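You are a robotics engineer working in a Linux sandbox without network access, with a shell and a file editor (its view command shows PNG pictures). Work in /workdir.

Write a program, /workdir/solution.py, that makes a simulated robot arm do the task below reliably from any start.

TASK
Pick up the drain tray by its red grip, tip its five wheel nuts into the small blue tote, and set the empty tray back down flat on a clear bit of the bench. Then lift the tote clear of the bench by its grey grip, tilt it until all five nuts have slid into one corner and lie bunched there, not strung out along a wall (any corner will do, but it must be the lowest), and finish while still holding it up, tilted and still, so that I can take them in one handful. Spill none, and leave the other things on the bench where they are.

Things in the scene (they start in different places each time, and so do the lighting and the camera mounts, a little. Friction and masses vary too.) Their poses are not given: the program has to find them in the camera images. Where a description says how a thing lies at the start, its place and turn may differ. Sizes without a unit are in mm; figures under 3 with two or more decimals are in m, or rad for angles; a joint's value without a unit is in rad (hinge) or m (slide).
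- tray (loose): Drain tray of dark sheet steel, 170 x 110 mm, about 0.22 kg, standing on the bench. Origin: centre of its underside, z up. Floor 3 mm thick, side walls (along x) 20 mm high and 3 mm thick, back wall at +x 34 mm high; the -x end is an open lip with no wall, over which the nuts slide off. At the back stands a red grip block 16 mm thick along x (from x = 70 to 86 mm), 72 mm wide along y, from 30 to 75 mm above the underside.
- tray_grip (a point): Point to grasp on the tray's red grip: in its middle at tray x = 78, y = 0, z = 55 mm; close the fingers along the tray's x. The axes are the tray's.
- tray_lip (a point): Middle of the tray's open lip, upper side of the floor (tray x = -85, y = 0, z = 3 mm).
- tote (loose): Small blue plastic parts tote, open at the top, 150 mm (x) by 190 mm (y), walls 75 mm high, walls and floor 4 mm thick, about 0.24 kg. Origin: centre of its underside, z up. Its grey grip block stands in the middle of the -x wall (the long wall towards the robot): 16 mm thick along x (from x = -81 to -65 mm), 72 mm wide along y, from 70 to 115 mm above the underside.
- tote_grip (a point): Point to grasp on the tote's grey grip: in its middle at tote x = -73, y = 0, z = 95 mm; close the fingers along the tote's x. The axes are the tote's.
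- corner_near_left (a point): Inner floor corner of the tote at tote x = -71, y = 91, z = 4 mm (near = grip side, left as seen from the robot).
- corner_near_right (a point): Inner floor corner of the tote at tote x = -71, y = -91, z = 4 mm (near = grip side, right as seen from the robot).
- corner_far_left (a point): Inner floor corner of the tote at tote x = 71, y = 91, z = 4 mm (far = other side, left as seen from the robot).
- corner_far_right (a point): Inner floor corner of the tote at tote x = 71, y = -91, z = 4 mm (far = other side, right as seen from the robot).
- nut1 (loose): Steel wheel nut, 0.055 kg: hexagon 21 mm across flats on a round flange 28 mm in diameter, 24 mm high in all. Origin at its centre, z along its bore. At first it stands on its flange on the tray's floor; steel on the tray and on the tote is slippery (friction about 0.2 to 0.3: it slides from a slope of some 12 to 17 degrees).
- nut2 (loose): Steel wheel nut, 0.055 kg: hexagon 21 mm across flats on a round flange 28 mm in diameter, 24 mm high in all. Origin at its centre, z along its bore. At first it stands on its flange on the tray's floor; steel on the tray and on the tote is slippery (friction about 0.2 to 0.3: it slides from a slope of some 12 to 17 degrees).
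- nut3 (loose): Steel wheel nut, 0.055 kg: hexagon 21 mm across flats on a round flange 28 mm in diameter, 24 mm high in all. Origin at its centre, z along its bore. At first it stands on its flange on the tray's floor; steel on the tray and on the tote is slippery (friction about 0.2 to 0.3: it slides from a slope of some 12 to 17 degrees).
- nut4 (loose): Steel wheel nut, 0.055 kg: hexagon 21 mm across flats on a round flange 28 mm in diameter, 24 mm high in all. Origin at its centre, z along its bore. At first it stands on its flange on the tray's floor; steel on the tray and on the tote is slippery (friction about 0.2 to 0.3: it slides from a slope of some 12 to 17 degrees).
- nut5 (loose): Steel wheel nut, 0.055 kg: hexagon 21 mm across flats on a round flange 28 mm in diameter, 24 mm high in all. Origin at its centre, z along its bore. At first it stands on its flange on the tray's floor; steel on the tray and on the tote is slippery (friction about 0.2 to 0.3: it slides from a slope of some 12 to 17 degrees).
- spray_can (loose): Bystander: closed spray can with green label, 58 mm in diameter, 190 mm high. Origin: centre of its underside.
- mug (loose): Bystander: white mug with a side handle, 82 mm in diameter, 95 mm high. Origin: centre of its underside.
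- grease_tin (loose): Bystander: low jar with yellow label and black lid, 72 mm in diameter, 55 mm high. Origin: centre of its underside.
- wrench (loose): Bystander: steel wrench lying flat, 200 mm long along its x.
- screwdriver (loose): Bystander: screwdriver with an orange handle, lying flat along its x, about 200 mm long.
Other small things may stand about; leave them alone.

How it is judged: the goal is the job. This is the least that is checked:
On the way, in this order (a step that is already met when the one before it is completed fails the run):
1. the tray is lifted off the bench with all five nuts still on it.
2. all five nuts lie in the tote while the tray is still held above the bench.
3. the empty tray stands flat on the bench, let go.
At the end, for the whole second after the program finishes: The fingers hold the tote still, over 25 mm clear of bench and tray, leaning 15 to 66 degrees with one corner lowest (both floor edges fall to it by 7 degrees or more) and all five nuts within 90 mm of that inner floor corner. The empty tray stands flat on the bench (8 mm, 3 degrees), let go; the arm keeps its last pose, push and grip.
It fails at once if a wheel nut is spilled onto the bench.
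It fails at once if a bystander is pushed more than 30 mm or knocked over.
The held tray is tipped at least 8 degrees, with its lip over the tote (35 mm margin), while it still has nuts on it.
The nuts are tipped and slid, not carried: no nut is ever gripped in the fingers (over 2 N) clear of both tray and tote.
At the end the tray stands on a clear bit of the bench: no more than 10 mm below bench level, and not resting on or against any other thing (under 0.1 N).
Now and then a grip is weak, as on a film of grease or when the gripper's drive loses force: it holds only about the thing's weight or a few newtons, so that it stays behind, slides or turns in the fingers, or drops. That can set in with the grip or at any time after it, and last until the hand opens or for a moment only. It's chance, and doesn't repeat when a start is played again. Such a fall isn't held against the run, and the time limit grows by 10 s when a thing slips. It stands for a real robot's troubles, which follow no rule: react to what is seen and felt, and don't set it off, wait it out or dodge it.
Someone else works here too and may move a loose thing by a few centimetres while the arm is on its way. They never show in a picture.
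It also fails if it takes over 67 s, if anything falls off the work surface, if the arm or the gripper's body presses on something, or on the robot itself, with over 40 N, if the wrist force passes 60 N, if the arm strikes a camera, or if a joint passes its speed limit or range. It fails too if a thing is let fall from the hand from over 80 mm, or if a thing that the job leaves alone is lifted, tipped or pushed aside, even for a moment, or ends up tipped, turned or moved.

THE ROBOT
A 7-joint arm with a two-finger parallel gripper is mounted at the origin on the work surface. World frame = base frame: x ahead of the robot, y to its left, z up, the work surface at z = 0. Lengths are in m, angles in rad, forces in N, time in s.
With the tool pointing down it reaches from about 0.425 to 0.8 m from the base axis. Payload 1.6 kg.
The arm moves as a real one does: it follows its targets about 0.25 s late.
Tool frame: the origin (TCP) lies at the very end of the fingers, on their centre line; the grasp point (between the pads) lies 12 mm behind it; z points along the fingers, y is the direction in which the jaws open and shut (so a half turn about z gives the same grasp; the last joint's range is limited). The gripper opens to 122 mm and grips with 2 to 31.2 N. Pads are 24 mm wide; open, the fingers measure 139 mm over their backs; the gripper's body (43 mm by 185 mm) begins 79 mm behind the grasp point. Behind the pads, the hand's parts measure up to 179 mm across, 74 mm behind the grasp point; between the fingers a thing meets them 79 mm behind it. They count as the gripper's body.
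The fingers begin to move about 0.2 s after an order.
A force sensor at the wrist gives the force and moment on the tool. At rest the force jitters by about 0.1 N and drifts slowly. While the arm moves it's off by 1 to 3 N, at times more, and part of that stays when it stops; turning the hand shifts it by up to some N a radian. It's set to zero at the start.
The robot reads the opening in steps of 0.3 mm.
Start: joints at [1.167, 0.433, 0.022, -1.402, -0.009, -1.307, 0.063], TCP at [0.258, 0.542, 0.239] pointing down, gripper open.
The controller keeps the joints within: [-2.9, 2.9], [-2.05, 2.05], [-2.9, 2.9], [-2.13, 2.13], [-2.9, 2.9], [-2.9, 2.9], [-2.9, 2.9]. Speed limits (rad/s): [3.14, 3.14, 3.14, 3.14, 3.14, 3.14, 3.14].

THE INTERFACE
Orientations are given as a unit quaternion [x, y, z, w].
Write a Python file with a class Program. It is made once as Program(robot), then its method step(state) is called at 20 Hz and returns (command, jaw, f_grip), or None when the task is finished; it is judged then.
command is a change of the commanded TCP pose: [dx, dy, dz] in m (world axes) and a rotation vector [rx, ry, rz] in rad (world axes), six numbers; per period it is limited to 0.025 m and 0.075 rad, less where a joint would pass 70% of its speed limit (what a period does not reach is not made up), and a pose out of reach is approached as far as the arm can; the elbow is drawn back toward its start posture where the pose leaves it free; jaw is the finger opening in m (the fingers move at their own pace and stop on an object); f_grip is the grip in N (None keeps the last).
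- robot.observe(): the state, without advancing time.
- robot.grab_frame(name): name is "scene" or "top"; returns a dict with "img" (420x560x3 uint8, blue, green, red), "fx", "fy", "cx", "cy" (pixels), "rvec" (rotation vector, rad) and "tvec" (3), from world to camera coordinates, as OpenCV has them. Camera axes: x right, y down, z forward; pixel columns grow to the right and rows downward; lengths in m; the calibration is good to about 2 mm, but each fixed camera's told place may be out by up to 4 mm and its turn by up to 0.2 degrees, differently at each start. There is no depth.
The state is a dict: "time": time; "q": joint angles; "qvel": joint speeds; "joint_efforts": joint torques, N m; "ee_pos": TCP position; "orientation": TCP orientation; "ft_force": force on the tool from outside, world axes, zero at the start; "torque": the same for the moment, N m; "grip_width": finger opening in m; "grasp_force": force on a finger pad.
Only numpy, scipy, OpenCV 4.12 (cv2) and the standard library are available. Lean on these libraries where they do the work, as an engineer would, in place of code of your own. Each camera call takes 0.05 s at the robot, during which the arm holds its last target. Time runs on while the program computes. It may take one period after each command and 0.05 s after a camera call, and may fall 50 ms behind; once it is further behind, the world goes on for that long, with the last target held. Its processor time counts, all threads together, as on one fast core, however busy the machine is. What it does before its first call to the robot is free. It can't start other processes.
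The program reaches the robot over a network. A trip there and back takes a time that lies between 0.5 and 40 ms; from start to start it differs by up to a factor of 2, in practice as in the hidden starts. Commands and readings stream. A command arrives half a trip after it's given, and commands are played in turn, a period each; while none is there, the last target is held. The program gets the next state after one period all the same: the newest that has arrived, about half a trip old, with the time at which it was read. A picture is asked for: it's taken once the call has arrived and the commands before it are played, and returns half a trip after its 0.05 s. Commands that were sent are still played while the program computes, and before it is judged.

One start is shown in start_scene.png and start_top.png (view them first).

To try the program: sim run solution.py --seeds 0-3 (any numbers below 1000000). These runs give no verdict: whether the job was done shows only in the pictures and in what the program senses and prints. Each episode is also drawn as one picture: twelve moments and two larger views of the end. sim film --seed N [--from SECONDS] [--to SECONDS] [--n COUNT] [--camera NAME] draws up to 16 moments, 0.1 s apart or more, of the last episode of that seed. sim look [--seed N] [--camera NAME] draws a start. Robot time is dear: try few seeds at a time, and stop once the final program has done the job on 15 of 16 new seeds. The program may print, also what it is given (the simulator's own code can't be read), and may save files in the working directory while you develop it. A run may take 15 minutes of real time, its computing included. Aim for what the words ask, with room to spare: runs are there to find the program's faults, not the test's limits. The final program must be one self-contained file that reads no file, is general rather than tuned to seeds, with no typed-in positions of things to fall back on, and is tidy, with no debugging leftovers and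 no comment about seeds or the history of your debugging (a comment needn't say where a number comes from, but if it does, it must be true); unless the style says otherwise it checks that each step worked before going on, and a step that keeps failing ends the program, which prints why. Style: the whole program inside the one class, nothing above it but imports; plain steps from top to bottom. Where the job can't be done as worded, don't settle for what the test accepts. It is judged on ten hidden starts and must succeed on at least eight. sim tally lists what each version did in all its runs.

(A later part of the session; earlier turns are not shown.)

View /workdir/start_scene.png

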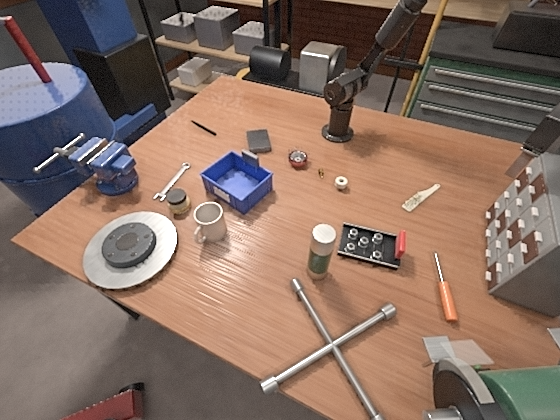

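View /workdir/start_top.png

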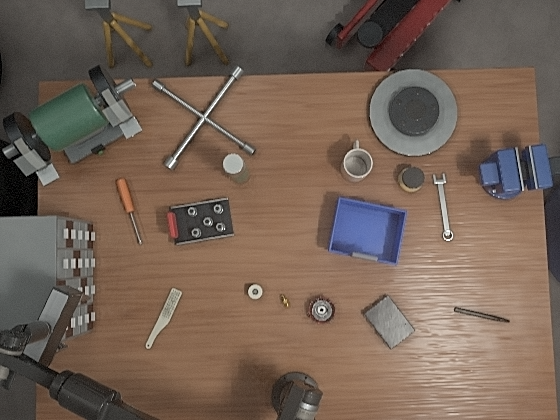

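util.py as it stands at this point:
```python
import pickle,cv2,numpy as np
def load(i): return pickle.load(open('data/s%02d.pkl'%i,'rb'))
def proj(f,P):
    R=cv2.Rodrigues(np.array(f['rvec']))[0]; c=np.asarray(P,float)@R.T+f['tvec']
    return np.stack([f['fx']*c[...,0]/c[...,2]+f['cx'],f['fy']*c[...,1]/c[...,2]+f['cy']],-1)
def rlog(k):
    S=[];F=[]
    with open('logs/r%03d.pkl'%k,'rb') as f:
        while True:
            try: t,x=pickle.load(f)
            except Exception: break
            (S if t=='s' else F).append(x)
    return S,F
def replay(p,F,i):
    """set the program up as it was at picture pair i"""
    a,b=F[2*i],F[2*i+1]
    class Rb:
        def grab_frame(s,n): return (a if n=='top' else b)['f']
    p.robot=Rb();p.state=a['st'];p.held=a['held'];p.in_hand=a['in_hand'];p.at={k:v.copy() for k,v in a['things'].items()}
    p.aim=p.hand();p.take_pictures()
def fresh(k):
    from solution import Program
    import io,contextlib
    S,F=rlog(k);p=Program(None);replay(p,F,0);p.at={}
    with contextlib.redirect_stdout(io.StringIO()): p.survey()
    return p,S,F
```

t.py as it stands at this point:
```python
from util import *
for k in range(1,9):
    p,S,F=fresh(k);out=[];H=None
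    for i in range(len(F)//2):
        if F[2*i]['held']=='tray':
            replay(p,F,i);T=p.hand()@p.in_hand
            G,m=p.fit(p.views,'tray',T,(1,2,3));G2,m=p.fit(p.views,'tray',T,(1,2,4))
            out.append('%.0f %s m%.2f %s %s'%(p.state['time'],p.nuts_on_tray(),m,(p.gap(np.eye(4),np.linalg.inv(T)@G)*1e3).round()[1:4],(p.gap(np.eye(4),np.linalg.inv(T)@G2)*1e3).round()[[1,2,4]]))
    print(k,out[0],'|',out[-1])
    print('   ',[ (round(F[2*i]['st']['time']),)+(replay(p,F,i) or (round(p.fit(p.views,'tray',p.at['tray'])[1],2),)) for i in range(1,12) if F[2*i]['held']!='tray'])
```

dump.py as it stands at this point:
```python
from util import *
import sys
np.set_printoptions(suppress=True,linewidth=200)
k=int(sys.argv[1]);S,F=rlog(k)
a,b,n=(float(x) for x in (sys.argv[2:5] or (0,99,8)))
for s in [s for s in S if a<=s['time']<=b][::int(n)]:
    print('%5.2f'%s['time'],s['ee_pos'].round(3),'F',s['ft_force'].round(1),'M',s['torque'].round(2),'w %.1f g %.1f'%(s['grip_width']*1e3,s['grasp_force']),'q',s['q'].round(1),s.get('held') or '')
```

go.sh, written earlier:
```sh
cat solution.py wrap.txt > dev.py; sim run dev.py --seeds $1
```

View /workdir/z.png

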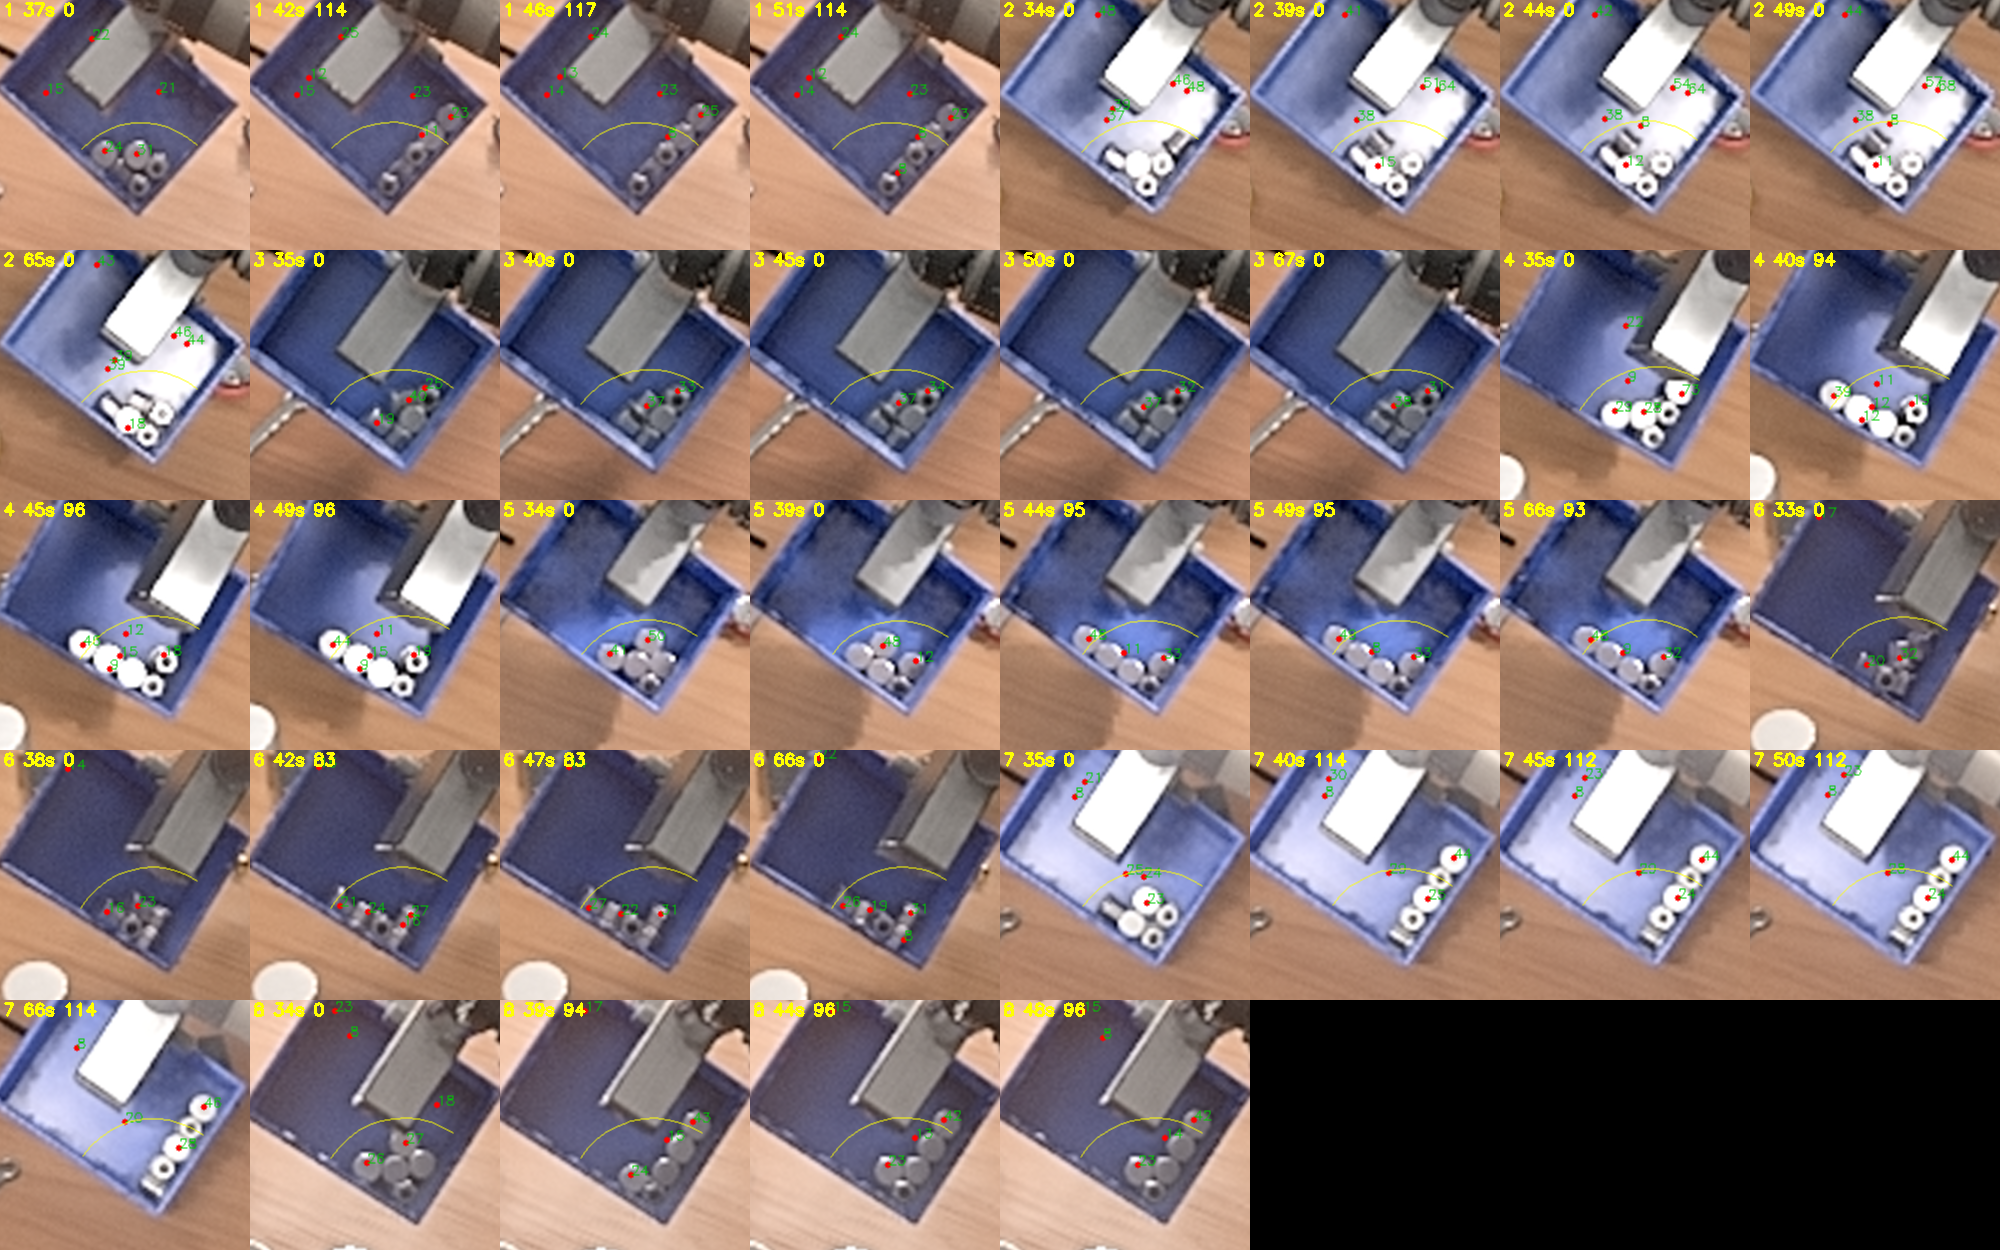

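```bash
cd /workdir; sed -i 's/DBG survey/DBG_survey/' solution.py; time sh go.sh 9-16 | grep -v "DBG_survey\|drawn"
```

```text
seed 9: ran (36.96 s, 0.32 s of it while the program computed)
  peaks (forces smoothed over 0.04 s; joint_speed as a share of its limit): {'wrist_N': 7.83, 'joint_speed': 0.32}
  printed:
    log 11
    DBG trim 3.5667 [-2.2  2.  -6.   5.3  8.7 -1.4]
    DBG seat 8.3 tray 0.79 [ 1.  4. 26.]
    DBG carry [ 35.  31.  36.  28.  37.  17.  11.  19.   6.  21.  -3.  -8.  -1. -14.
       1.]
    DBG spot [0. 0. 0.] [0.05462701]
    DBG carry [35. 31. 34. 28. 32.]
    DBG seat 18.1 tray 0.76 [ 1.  5. 18.]
    DBG nuts [[4.0, -64.0], [36.0, -74.0], [-22.0, -74.0], [52.0, 0.0], [-56.0, -36.0]] False
    DBG down 0.77 0.0034289212119026947 [0.05300319]
    DBG seat 29.9 tote 0.59 [ -0.  -1. -18.]
    DBG hold [-0.02  0.    0.  ] 0.035
    DBG seat 35.4 tote 0.72 [ 6.  3. 25.]
    DBG stray None
    Done: the tote is held tilted, with the nuts bunched in its far left corner.
seed 10: ran (38.05 s, 0.42 s of it while the program computed)
  peaks (forces smoothed over 0.04 s; joint_speed as a share of its limit): {'wrist_N': 6.28, 'joint_speed': 0.32}
  printed:
    log 10
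    DBG trim 3.4583 [-2.1  2.1 -5.4  9.6  5.1 -1.4]
    DBG seat 8.2 tray 0.61 [-0.  4. 15.]
    DBG carry [ 32.  32.  17.  32.   7.  11.   7.  11.   5.  -5.  -8. -13.  -8. -16.
     -21.]
    DBG spot [-0.06  0.06  0.  ] [0.03507009]
    DBG carry [29. 34. 20. 32.  4.]
    DBG seat 18.9 tray 0.73 [-0.  6.  9.]
    DBG nuts [[4.0, -74.0], [-22.0, -66.0], [-46.0, -76.0], [8.0, -44.0], [42.0, -72.0]] False
    DBG look 23.0 tray 0.76 [0. 6. 0. 0. 0. 4.]
    DBG down 0.76 0.006093919688700924 [0.01693997]
    DBG seat 31.0 tote 0.56 [ -0.   2. -26.]
    DBG hold [-0.04  0.    0.  ] 0.035
    DBG seat 36.5 tote 0.46 [ 5.  6. 47.]
    DBG stray None
    Done: the tote is held tilted, with the nuts bunched in its far left corner.
seed 11: ran (37.3 s, 0.26 s of it while the program computed)
  peaks (forces smoothed over 0.04 s; joint_speed as a share of its limit): {'wrist_N': 5.7, 'joint_speed': 0.27}
  printed:
    log 9
    DBG trim 3.8583 [-2.1  2.2 -4.7 10.4  3.9 -1.4]
    DBG seat 8.6 tray 0.83 [ 3. -4. 51.]
    DBG carry [ 30.  26.  32.  22.  33.   8.   2.  10.  -1.  13. -12. -16.  -9. -17.
      -6.]
    DBG spot [-0.075  0.045  0.   ] [0.04022639]
    DBG carry [30. 26. 32. 22. 32.]
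    DBG seat 19.3 tray 0.83 [ 3. -4. 32.]
    DBG nuts [[10.0, -56.0], [30.0, -76.0], [52.0, -46.0], [-12.0, -74.0], [-48.0, -62.0]] False
    DBG down 0.84 0.002804914799082014 [0.0430007]
    DBG seat 31.2 tote 0.62 [ 2. -0. 54.]
    DBG hold [0. 0. 0.] 0.035
    DBG seat 35.7 tote 0.7 [  2.  -4. -16.]
    DBG stray None
    Done: the tote is held tilted, with the nuts bunched in its far left corner.
seed 12: ran (36.99 s, 0.35 s of it while the program computed)
  peaks (forces smoothed over 0.04 s; joint_speed as a share of its limit): {'wrist_N': 7.44, 'joint_speed': 0.25}
  printed:
    log 12
    DBG trim 3.2833 [-2.2  2.  -5.7  9.   6.  -1.6]
    DBG seat 8.1 tray 0.74 [-0.  2. 11.]
    DBG carry [ 32.  30.  32.  29.  33.   8.   4.  10.   3.  12. -12. -15.  -9. -16.
      -7.]
    DBG spot [0. 0. 0.] [0.06469646]
    DBG carry [34. 32. 34. 30. 32.]
    DBG seat 18.9 tray 0.74 [-0.  2. 10.]
    DBG nuts [[54.0, -40.0], [-12.0, -64.0], [14.0, -70.0], [-2.0, -36.0], [-48.0, -72.0]] False
    DBG down 0.85 0.002687932526936834 [0.06846552]
    DBG seat 30.8 tote 0.51 [  0.   2. -16.]
    DBG hold [0. 0. 0.] 0.035
    DBG seat 35.4 tote 0.51 [ 1.  5. 10.]
    DBG stray None
    Done: the tote is held tilted, with the nuts bunched in its far left corner.
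seed 13: ran (57.9 s, 0.6 s of it while the program computed)
  peaks (forces smoothed over 0.04 s; joint_speed as a share of its limit): {'wrist_N': 5.6, 'joint_speed': 0.27}; upsets: ['tote was moved 32 mm at 10.6 s']
  printed:
    log 13
    DBG trim 2.9167 [-2.4  1.8 -7.4  3.8  9.9 -1.2]
    DBG seat 7.7 tray 0.64 [-1.  3.  7.]
    DBG carry [ 31.  29.  32.  26.  32.   6.   4.   8.   2.  10. -13. -15. -12. -16.
      -9.]
    DBG look 11.6 tote 0.49 [-18. -27.   0.   0.   0.   2.]
    DBG carry [ 25.  13.  29.   6.  19.   8.  -6.  14.  -8.   6. -13. -23.  -7. -25.
     -10.]
    DBG spot [-0.015  0.     0.   ] [0.04651413]
    DBG carry [35. 31. 34. 28. 32.]
    DBG look 21.4 tote 0.78 [ -2.  -7.   0.   0.   0. -15.]
    DBG seat 21.4 tray 0.66 [-1.  3.  3.]
    DBG nuts [[-28.0, -74.0], [4.0, -74.0], [32.0, -72.0]] False
    21.4 s: the tray is empty, but only 3 nuts are to be seen in the tote
    DBG recovered {'tray': np.float64(0.7945205479452054), 'tote': np.float64(0.7696629213483146)}
    DBG seat 30.6 tray 0.65 [-1.  2.  6.]
    DBG spot [0. 0. 0.] [0.04682222]
    DBG carry [35. 34. 34. 32. 32.]
    DBG seat 31.8 tray 0.64 [-1.  3. 10.]
    DBG nuts [[-28.0, -74.0], [28.0, -72.0], [0.0, -74.0]] False
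    31.8 s: the tray is empty, but only 3 nuts are to be seen in the tote
    DBG recovered {'tray': np.float64(0.773972602739726), 'tote': np.float64(0.7696629213483146)}
    DBG seat 41.0 tray 0.67 [-1.  2. 11.]
    DBG spot [0. 0. 0.] [0.04693606]
    DBG carry [35. 34. 34. 32. 32.]
    DBG seat 42.1 tray 0.65 [-1.  2. 11.]
    DBG nuts [[-28.0, -74.0], [28.0, -72.0], [0.0, -72.0]] False
    42.1 s: the tray is empty, but only 3 nuts are to be seen in the tote
    DBG recovered {'tray': np.float64(0.773972602739726), 'tote': np.float64(0.7752808988764045)}
    DBG seat 51.4 tray 0.66 [-0.  3. 11.]
    DBG spot [0. 0. 0.] [0.04659869]
    DBG carry [35. 34. 34. 32. 32.]
    DBG seat 52.5 tray 0.64 [-0.  2. 15.]
    DBG nuts [[-28.0, -74.0], [28.0, -72.0], [0.0, -72.0]] False
    52.5 s: the tray is empty, but only 3 nuts are to be seen in the tote
    DBG recovered {'tray': np.float64(0.8013698630136986), 'tote': np.float64(0.7696629213483146)}
    Stopped: empty_tray failed 4 times, the last time because the tray is empty, but only 3 nuts are to be seen in the tote
seed 14: ran (34.6 s, 0.23 s of it while the program computed)
  peaks (forces smoothed over 0.04 s; joint_speed as a share of its limit): {'wrist_N': 6.67, 'joint_speed': 0.28}
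  printed:
    log 14
    DBG trim 3.175 [-2.1  1.8 -6.5  4.6  9.2 -1.7]
    DBG seat 7.9 tray 0.66 [ -2.   6. -88.]
    DBG carry [ 31.  29.  32.  27.  33.  14.   9.  16.   4.  18.  -6. -11.  -4. -16.
      -3.]
    DBG spot [-0.015  0.     0.   ] [0.04011072]
    DBG carry [30. 28. 31. 28. 32.]
    DBG seat 17.0 tray 0.59 [ -2.   7. -89.]
    DBG nuts [[-48.0, -76.0], [2.0, -64.0], [28.0, -70.0], [-24.0, -64.0], [52.0, -76.0]] False
    DBG look 21.0 tray 0.8 [-2.  5.  0.  0.  0. -5.]
    DBG down 0.8 0.005346119873622599 [0.03500572]
    DBG seat 28.3 tote 0.66 [ -1.   2. -32.]
    DBG hold [0. 0. 0.] 0.035
    DBG seat 33.0 tote 0.69 [ 1.  7. -3.]
    DBG stray None
    Done: the tote is held tilted, with the nuts bunched in its far left corner.
seed 15: ran (36.65 s, 0.26 s of it while the program computed)
  peaks (forces smoothed over 0.04 s; joint_speed as a share of its limit): {'wrist_N': 6.2, 'joint_speed': 0.29}
  printed:
    log 15
    DBG trim 4.0917 [-1.9  2.4 -3.3 13.3 -2.  -1.4]
    DBG seat 8.8 tray 0.75 [ -0.  -1. -13.]
    DBG carry [ 31.  28.  32.  25.  34.  10.   5.  13.  -0.  16. -10. -16.  -7. -17.
      -4.]
    DBG spot [ 0.045 -0.015  0.   ] [0.03964766]
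    DBG carry [31. 27. 33. 24. 32.]
    DBG trim 18.375 [-1.3  2.7 -3.  -2.2  4.8  3.3]
    DBG look 19.1 tote 0.7 [ 0. -5.  0.  0.  0. -5.]
    DBG seat 19.1 tray 0.69 [ -0.   1. -12.]
    DBG nuts [[30.0, -76.0], [-16.0, -38.0], [-2.0, -74.0], [-32.0, -72.0], [26.0, -50.0]] False
    DBG look 23.1 tray 0.79 [1. 5. 0. 0. 0. 4.]
    DBG down 0.79 0.005384423773563201 [0.04930847]
    DBG seat 30.3 tote 0.64 [-1.  1. 37.]
    DBG hold [0. 0. 0.] 0.035
    DBG seat 35.0 tote 0.76 [ -1.   1. -16.]
    DBG stray None
    Done: the tote is held tilted, with the nuts bunched in its far left corner.
seed 16: ran (39.99 s, 0.46 s of it while the program computed)
  peaks (forces smoothed over 0.04 s; joint_speed as a share of its limit): {'wrist_N': 5.51, 'joint_speed': 0.21}; upsets: ['tote was moved 20 mm at 10.7 s']
  printed:
    log 16
    DBG trim 3.5083 [-2.2  2.  -6.2  5.3  8.8 -1.4]
    DBG seat 8.2 tray 0.84 [ 1.  1. -3.]
    DBG carry [ 37.  34.  37.  33.  37.  14.  10.  16.   7.  19.  -5. -10.  -3. -15.
      -0.]
    DBG look 11.6 tote 0.46 [20. -4.  0.  0.  0. -6.]
    DBG carry [ 15.  13.  18.  12.  11.  -4.  -7.   4.  -8.  -1. -22. -24. -14. -25.
     -13.]
    DBG spot [-0.03  -0.015  0.   ] [0.04162313]
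    DBG carry [35. 34. 33. 32. 22.]
    DBG seat 20.7 tray 0.81 [1. 2. 7.]
    DBG nuts [[-32.0, -78.0], [-4.0, -74.0], [50.0, -72.0], [-36.0, 4.0], [28.0, -8.0]] False
    DBG down 0.84 0.0020304557464765503 [0.01357999]
    DBG seat 33.0 tote 0.47 [-1.  1.  3.]
    DBG hold [-0.02  0.    0.  ] 0.035
    DBG seat 38.4 tote 0.75 [ 4.  1. 29.]
    DBG stray None
    Done: the tote is held tilted, with the nuts bunched in its far left corner.
8 run

real	2m48.408s
user	0m0.049s
sys	0m0.022s
```

```bash
cd /workdir; cat > fin.py <<'E'
from util import *
import sys
tiles=[]
for k in map(int,sys.argv[1:]):
    p,S,F=fresh(k)
    I=[i for i in range(len(F)//2) if F[2*i]['held']=='tray']
    i=I[-1];replay(p,F,i)
    t=cv2.resize(cv2.getRectSubPix(F[2*i]['f']['img'],(100,100),tuple(p.project(p.views[0],p.at['tote'][:3,3]))),(250,250),interpolation=cv2.INTER_CUBIC)
    cv2.putText(t,'%d n%d'%(k,len(p.nuts_in_tote())),(3,15),0,.55,(0,255,255),2);tiles.append(t)
    i=len(F)//2-1;replay(p,F,i)
    if p.held!='tote': tiles.append(0*t);continue
    T=p.fit([p.views[1]],"tote",p.hand()@p.in_hand,(0,1))[0]
    im=cv2.resize(F[2*i+1]['f']['img'],None,fx=3,fy=3,interpolation=cv2.INTER_CUBIC);v=p.views[1]
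    P=lambda x:(p.project(v,x)*3+1).round().astype(np.int32)
    a=np.linspace(0,np.pi/2,12);cv2.polylines(im,[P(p.apply(T,np.c_[.071-.089*np.cos(a),.091-.089*np.sin(a),0*a+.016]))],False,(0,255,255))
    tiles.append(cv2.getRectSubPix(im,(250,250),tuple(P(p.apply(T,(0.02,0.02,.03))).astype(float))))
while len(tiles)%8: tiles.append(0*tiles[0])
cv2.imwrite('z.png',np.vstack([np.hstack(tiles[i:i+8]) for i in range(0,len(tiles),8)]))
E
python3 fin.py 9 10 11 12 13 14 15 16; sim tally; sim film --seed 13 --from 10 --to 19 --n 16
```

View /workdir/z.png

```text
version 1, grab.py: 12 runs, on seeds 0-11; peak wrist force 1 N, highest fall 0 mm, largest shift of a thing to be left alone 0 mm
version 2, dev.py: 1 runs, on seeds 0; peak wrist force 6 N, highest fall 46 mm, largest shift of a thing to be left alone 0 mm
version 3, dev.py: 8 runs, on seeds 1-8; peak wrist force 12 N, highest fall 44 mm, largest shift of a thing to be left alone 0 mm
version 4, dev.py: 8 runs, on seeds 9-16; peak wrist force 8 N, highest fall 60 mm, largest shift of a thing to be left alone 0 mm
The program as it stands hasn't run.
picture: /workdir/pics/part_0_13.png
```

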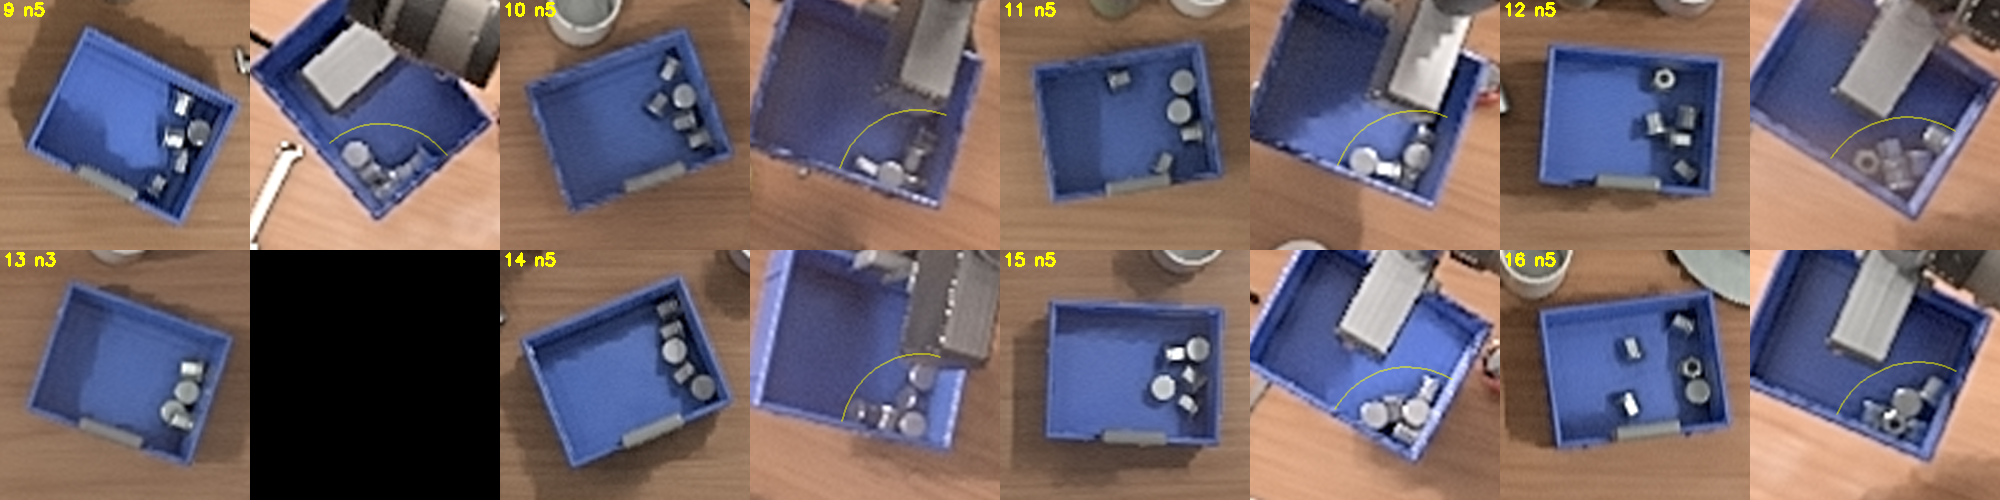

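View /workdir/pics/part_0_13.png

```bash
cd /workdir; cat > t.py <<'E'
from util import *
p,S,F=fresh(13);t=[]
for i in (5,6,len(F)//2-1):
    replay(p,F,i);t.append(np.vstack([cv2.resize(cv2.getRectSubPix(F[2*i+c]['f']['img'],(150,130),tuple(p.project(p.views[c],p.at['tote'][:3,3]))),None,fx=4,fy=4,interpolation=cv2.INTER_CUBIC) for c in (0,1)]))
cv2.imwrite('z.png',np.hstack(t))
E
python3 t.py; python3 dump.py 13 14.2 17 1 | cut -c1-90
```

View /workdir/z.png

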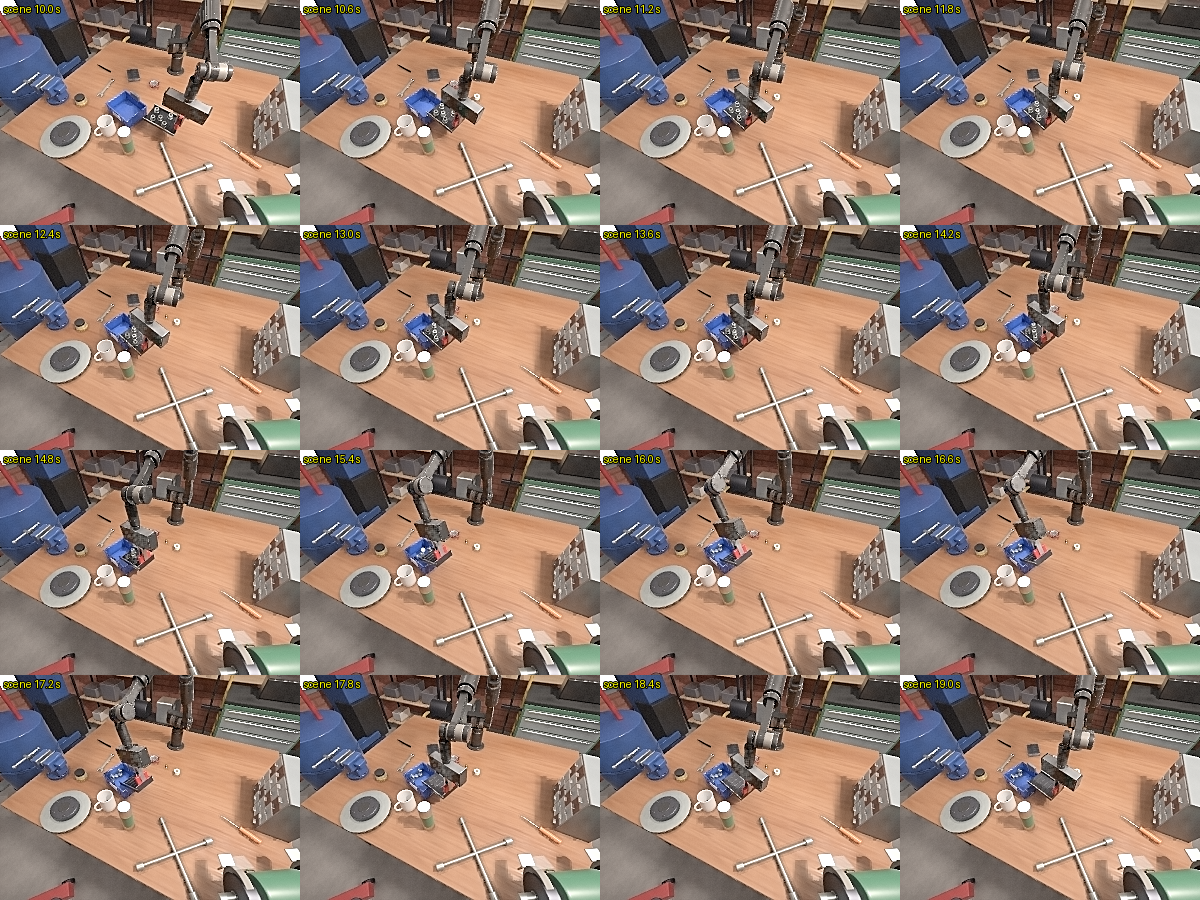

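```text
14.23 [0.592 0.028 0.144] F [ 1.2  1.2 -4.7] M [ 0.31 -0.13 -0.04] w 16.0 g 31.0 q [ 0.1  
14.28 [0.592 0.027 0.145] F [ 1.4  1.3 -5.1] M [ 0.31 -0.12 -0.04] w 16.0 g 31.0 q [ 0.1  
14.33 [0.592 0.027 0.147] F [ 1.5  0.8 -4.9] M [ 0.27 -0.12 -0.04] w 16.0 g 31.0 q [ 0.1  
14.38 [0.591 0.026 0.148] F [ 2.   1.1 -4.3] M [ 0.25 -0.11 -0.04] w 16.0 g 31.0 q [ 0.1  
14.43 [0.591 0.024 0.15 ] F [ 1.5  0.9 -4.2] M [ 0.21 -0.11 -0.04] w 16.0 g 31.0 q [ 0.1  
14.48 [0.591 0.023 0.152] F [ 1.2  1.  -4.7] M [ 0.19 -0.09 -0.04] w 16.0 g 31.0 q [ 0.1  
14.53 [0.59  0.022 0.153] F [ 1.6  0.9 -4.9] M [ 0.17 -0.08 -0.03] w 16.0 g 31.0 q [ 0.   
14.58 [0.59  0.021 0.155] F [ 1.8  0.8 -4.6] M [ 0.13 -0.08 -0.02] w 16.0 g 31.0 q [ 0.   
14.63 [0.589 0.02  0.157] F [ 1.6  0.7 -4.6] M [ 0.1  -0.06 -0.04] w 16.0 g 31.0 q [ 0.   
14.68 [0.589 0.018 0.159] F [ 1.3  0.6 -4.7] M [ 0.07 -0.06 -0.03] w 16.0 g 31.0 q [-0.   
14.73 [0.588 0.017 0.16 ] F [ 1.1  1.3 -3.8] M [ 0.03 -0.05 -0.02] w 16.0 g 31.0 q [-0.   
14.78 [0.587 0.015 0.162] F [ 1.6  0.8 -4.5] M [ 0.02 -0.05 -0.03] w 16.0 g 31.0 q [-0.   
14.83 [0.586 0.014 0.164] F [ 0.9  0.5 -4. ] M [-0.02 -0.04 -0.04] w 16.0 g 31.0 q [-0.1  
14.88 [0.584 0.012 0.165] F [ 0.7  0.4 -4.7] M [-0.04  0.03 -0.02] w 16.0 g 31.0 q [-0.1  
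14.93 [0.584 0.011 0.167] F [ 1.2  0.2 -3.8] M [-0.06  0.01 -0.02] w 16.0 g 31.0 q [-0.1  
14.98 [0.583 0.009 0.168] F [ 1.6  0.9 -4.6] M [-0.05 -0.   -0.02] w 16.0 g 31.0 q [-0.1  
15.03 [0.583 0.008 0.169] F [ 1.3  0.7 -4.3] M [-0.07  0.   -0.03] w 16.0 g 31.0 q [-0.1  
15.08 [0.582 0.006 0.171] F [ 0.6  0.4 -3.9] M [-0.05  0.01 -0.03] w 16.0 g 31.0 q [-0.1  
15.13 [0.582 0.003 0.172] F [ 1.2  0.5 -4.1] M [-0.14  0.02 -0.03] w 16.0 g 31.0 q [-0.2  
15.18 [0.581 0.001 0.173] F [ 0.9  0.7 -4.1] M [-0.05  0.01 -0.03] w 16.0 g 31.0 q [-0.2  
15.23 [ 0.581 -0.001  0.174] F [ 1.1  0.5 -3.3] M [-0.16  0.04 -0.03] w 16.0 g 31.0 q [-0.
15.28 [ 0.58  -0.003  0.175] F [ 1.3  0.2 -2.8] M [-0.18  0.05 -0.01] w 16.0 g 31.0 q [-0.
15.33 [ 0.58  -0.004  0.176] F [ 1.3  0.5 -2.2] M [-0.16  0.05 -0.02] w 16.0 g 31.0 q [-0.
15.38 [ 0.58  -0.006  0.177] F [ 1.2  1.  -1.9] M [-0.21  0.07 -0.01] w 16.0 g 31.0 q [-0.
15.43 [ 0.58  -0.007  0.178] F [ 1.1  0.5 -1.4] M [-0.33  0.13 -0.01] w 16.0 g 31.0 q [-0.
15.48 [ 0.58  -0.008  0.179] F [ 1.2  1.  -1.3] M [-0.29  0.1  -0.02] w 16.0 g 31.0 q [-0.
15.53 [ 0.581 -0.009  0.18 ] F [ 0.9  0.4 -1.6] M [-0.32  0.12 -0.  ] w 16.0 g 31.0 q [-0.
15.58 [ 0.581 -0.011  0.18 ] F [ 1.7  0.1 -1.7] M [-0.37  0.04 -0.03] w 16.0 g 31.0 q [-0.
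15.63 [ 0.581 -0.012  0.18 ] F [ 0.9  0.  -2. ] M [-0.32  0.15 -0.  ] w 16.0 g 31.0 q [-0.
15.68 [ 0.58  -0.013  0.181] F [ 1.3  0.3 -1.1] M [-0.33  0.14 -0.02] w 16.0 g 31.0 q [-0.
15.73 [ 0.58  -0.015  0.181] F [ 1.1  0.4 -1.3] M [-0.35  0.13 -0.01] w 16.0 g 31.0 q [-0.
15.78 [ 0.579 -0.015  0.181] F [ 1.1 -0.4 -1.3] M [-0.42  0.18 -0.01] w 16.0 g 31.0 q [-0.
15.83 [ 0.579 -0.014  0.181] F [ 1.2 -0.2 -1.4] M [-0.41  0.12 -0.03] w 16.0 g 31.0 q [-0.
15.88 [ 0.579 -0.012  0.182] F [ 1.   0.2 -1.3] M [-0.35  0.15 -0.01] w 16.0 g 31.0 q [-0.
15.93 [ 0.579 -0.011  0.182] F [ 0.8  0.2 -1.8] M [-0.36  0.12 -0.  ] w 16.0 g 31.0 q [-0.
15.98 [ 0.579 -0.009  0.182] F [ 1.2  0.4 -1.7] M [-0.38  0.11 -0.03] w 16.0 g 31.0 q [-0.
16.03 [ 0.579 -0.008  0.182] F [ 1.2  0.4 -0.9] M [-0.36  0.15 -0.  ] w 16.0 g 31.0 q [-0.
16.08 [ 0.58  -0.007  0.182] F [ 1.3  0.2 -1.5] M [-0.37  0.11 -0.02] w 16.0 g 31.0 q [-0.
16.13 [ 0.579 -0.007  0.182] F [ 1.1 -0.  -1.5] M [-0.38  0.13 -0.  ] w 16.0 g 31.0 q [-0.
16.18 [ 0.579 -0.006  0.182] F [ 1.2  0.3 -1.4] M [-0.36  0.12 -0.01] w 16.0 g 31.0 q [-0.
16.23 [ 0.579 -0.006  0.182] F [ 1.   0.  -1.6] M [-0.37  0.13 -0.02] w 16.0 g 31.0 q [-0.
16.28 [ 0.579 -0.006  0.182] F [ 0.8  0.  -1.7] M [-0.38  0.14 -0.01] w 16.0 g 31.0 q [-0.
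16.33 [ 0.579 -0.007  0.182] F [ 1.3  0.3 -1.6] M [-0.36  0.12 -0.02] w 16.0 g 31.0 q [-0.
16.38 [ 0.579 -0.007  0.182] F [ 1.   0.2 -1.3] M [-0.38  0.14 -0.01] w 16.0 g 31.0 q [-0.
16.43 [ 0.579 -0.008  0.182] F [ 1.2  0.2 -1.3] M [-0.39  0.12 -0.02] w 16.0 g 31.0 q [-0.
16.48 [ 0.579 -0.008  0.182] F [ 1.   0.3 -1.6] M [-0.39  0.13 -0.01] w 16.0 g 31.0 q [-0.
16.53 [ 0.579 -0.009  0.182] F [ 1.   0.4 -1.5] M [-0.39  0.12 -0.01] w 16.0 g 31.0 q [-0.
16.58 [ 0.579 -0.009  0.182] F [ 1.1  0.1 -1.3] M [-0.38  0.14 -0.01] w 16.0 g 31.0 q [-0.
16.63 [ 0.579 -0.009  0.182] F [ 1.2  0.3 -1.5] M [-0.37  0.13 -0.02] w 16.0 g 31.0 q [-0.
16.68 [ 0.579 -0.009  0.182] F [ 1.4  0.2 -1.2] M [-0.38  0.13 -0.02] w 16.0 g 31.0 q [-0.
16.73 [ 0.579 -0.009  0.182] F [ 1.3  0.3 -1.5] M [-0.36  0.13 -0.02] w 16.0 g 31.0 q [-0.
16.78 [ 0.579 -0.009  0.182] F [ 1.3  0.4 -1.4] M [-0.37  0.13 -0.01] w 16.0 g 31.0 q [-0.
16.83 [ 0.579 -0.01   0.182] F [ 0.9  0.6 -1.5] M [-0.35  0.13 -0.01] w 16.0 g 31.0 q [-0.
16.88 [ 0.579 -0.011  0.181] F [ 1.3  0.2 -1.3] M [-0.37  0.13 -0.01] w 16.0 g 31.0 q [-0.
16.93 [ 0.579 -0.012  0.18 ] F [ 2.   0.  -0.6] M [-0.35  0.12 -0.02] w 16.0 g 31.0 q [-0.
16.98 [ 0.578 -0.014  0.179] F [ 2.  -0.8 -1.6] M [-0.44  0.07 -0.07] w 16.0 g 31.0 q [-0.
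```

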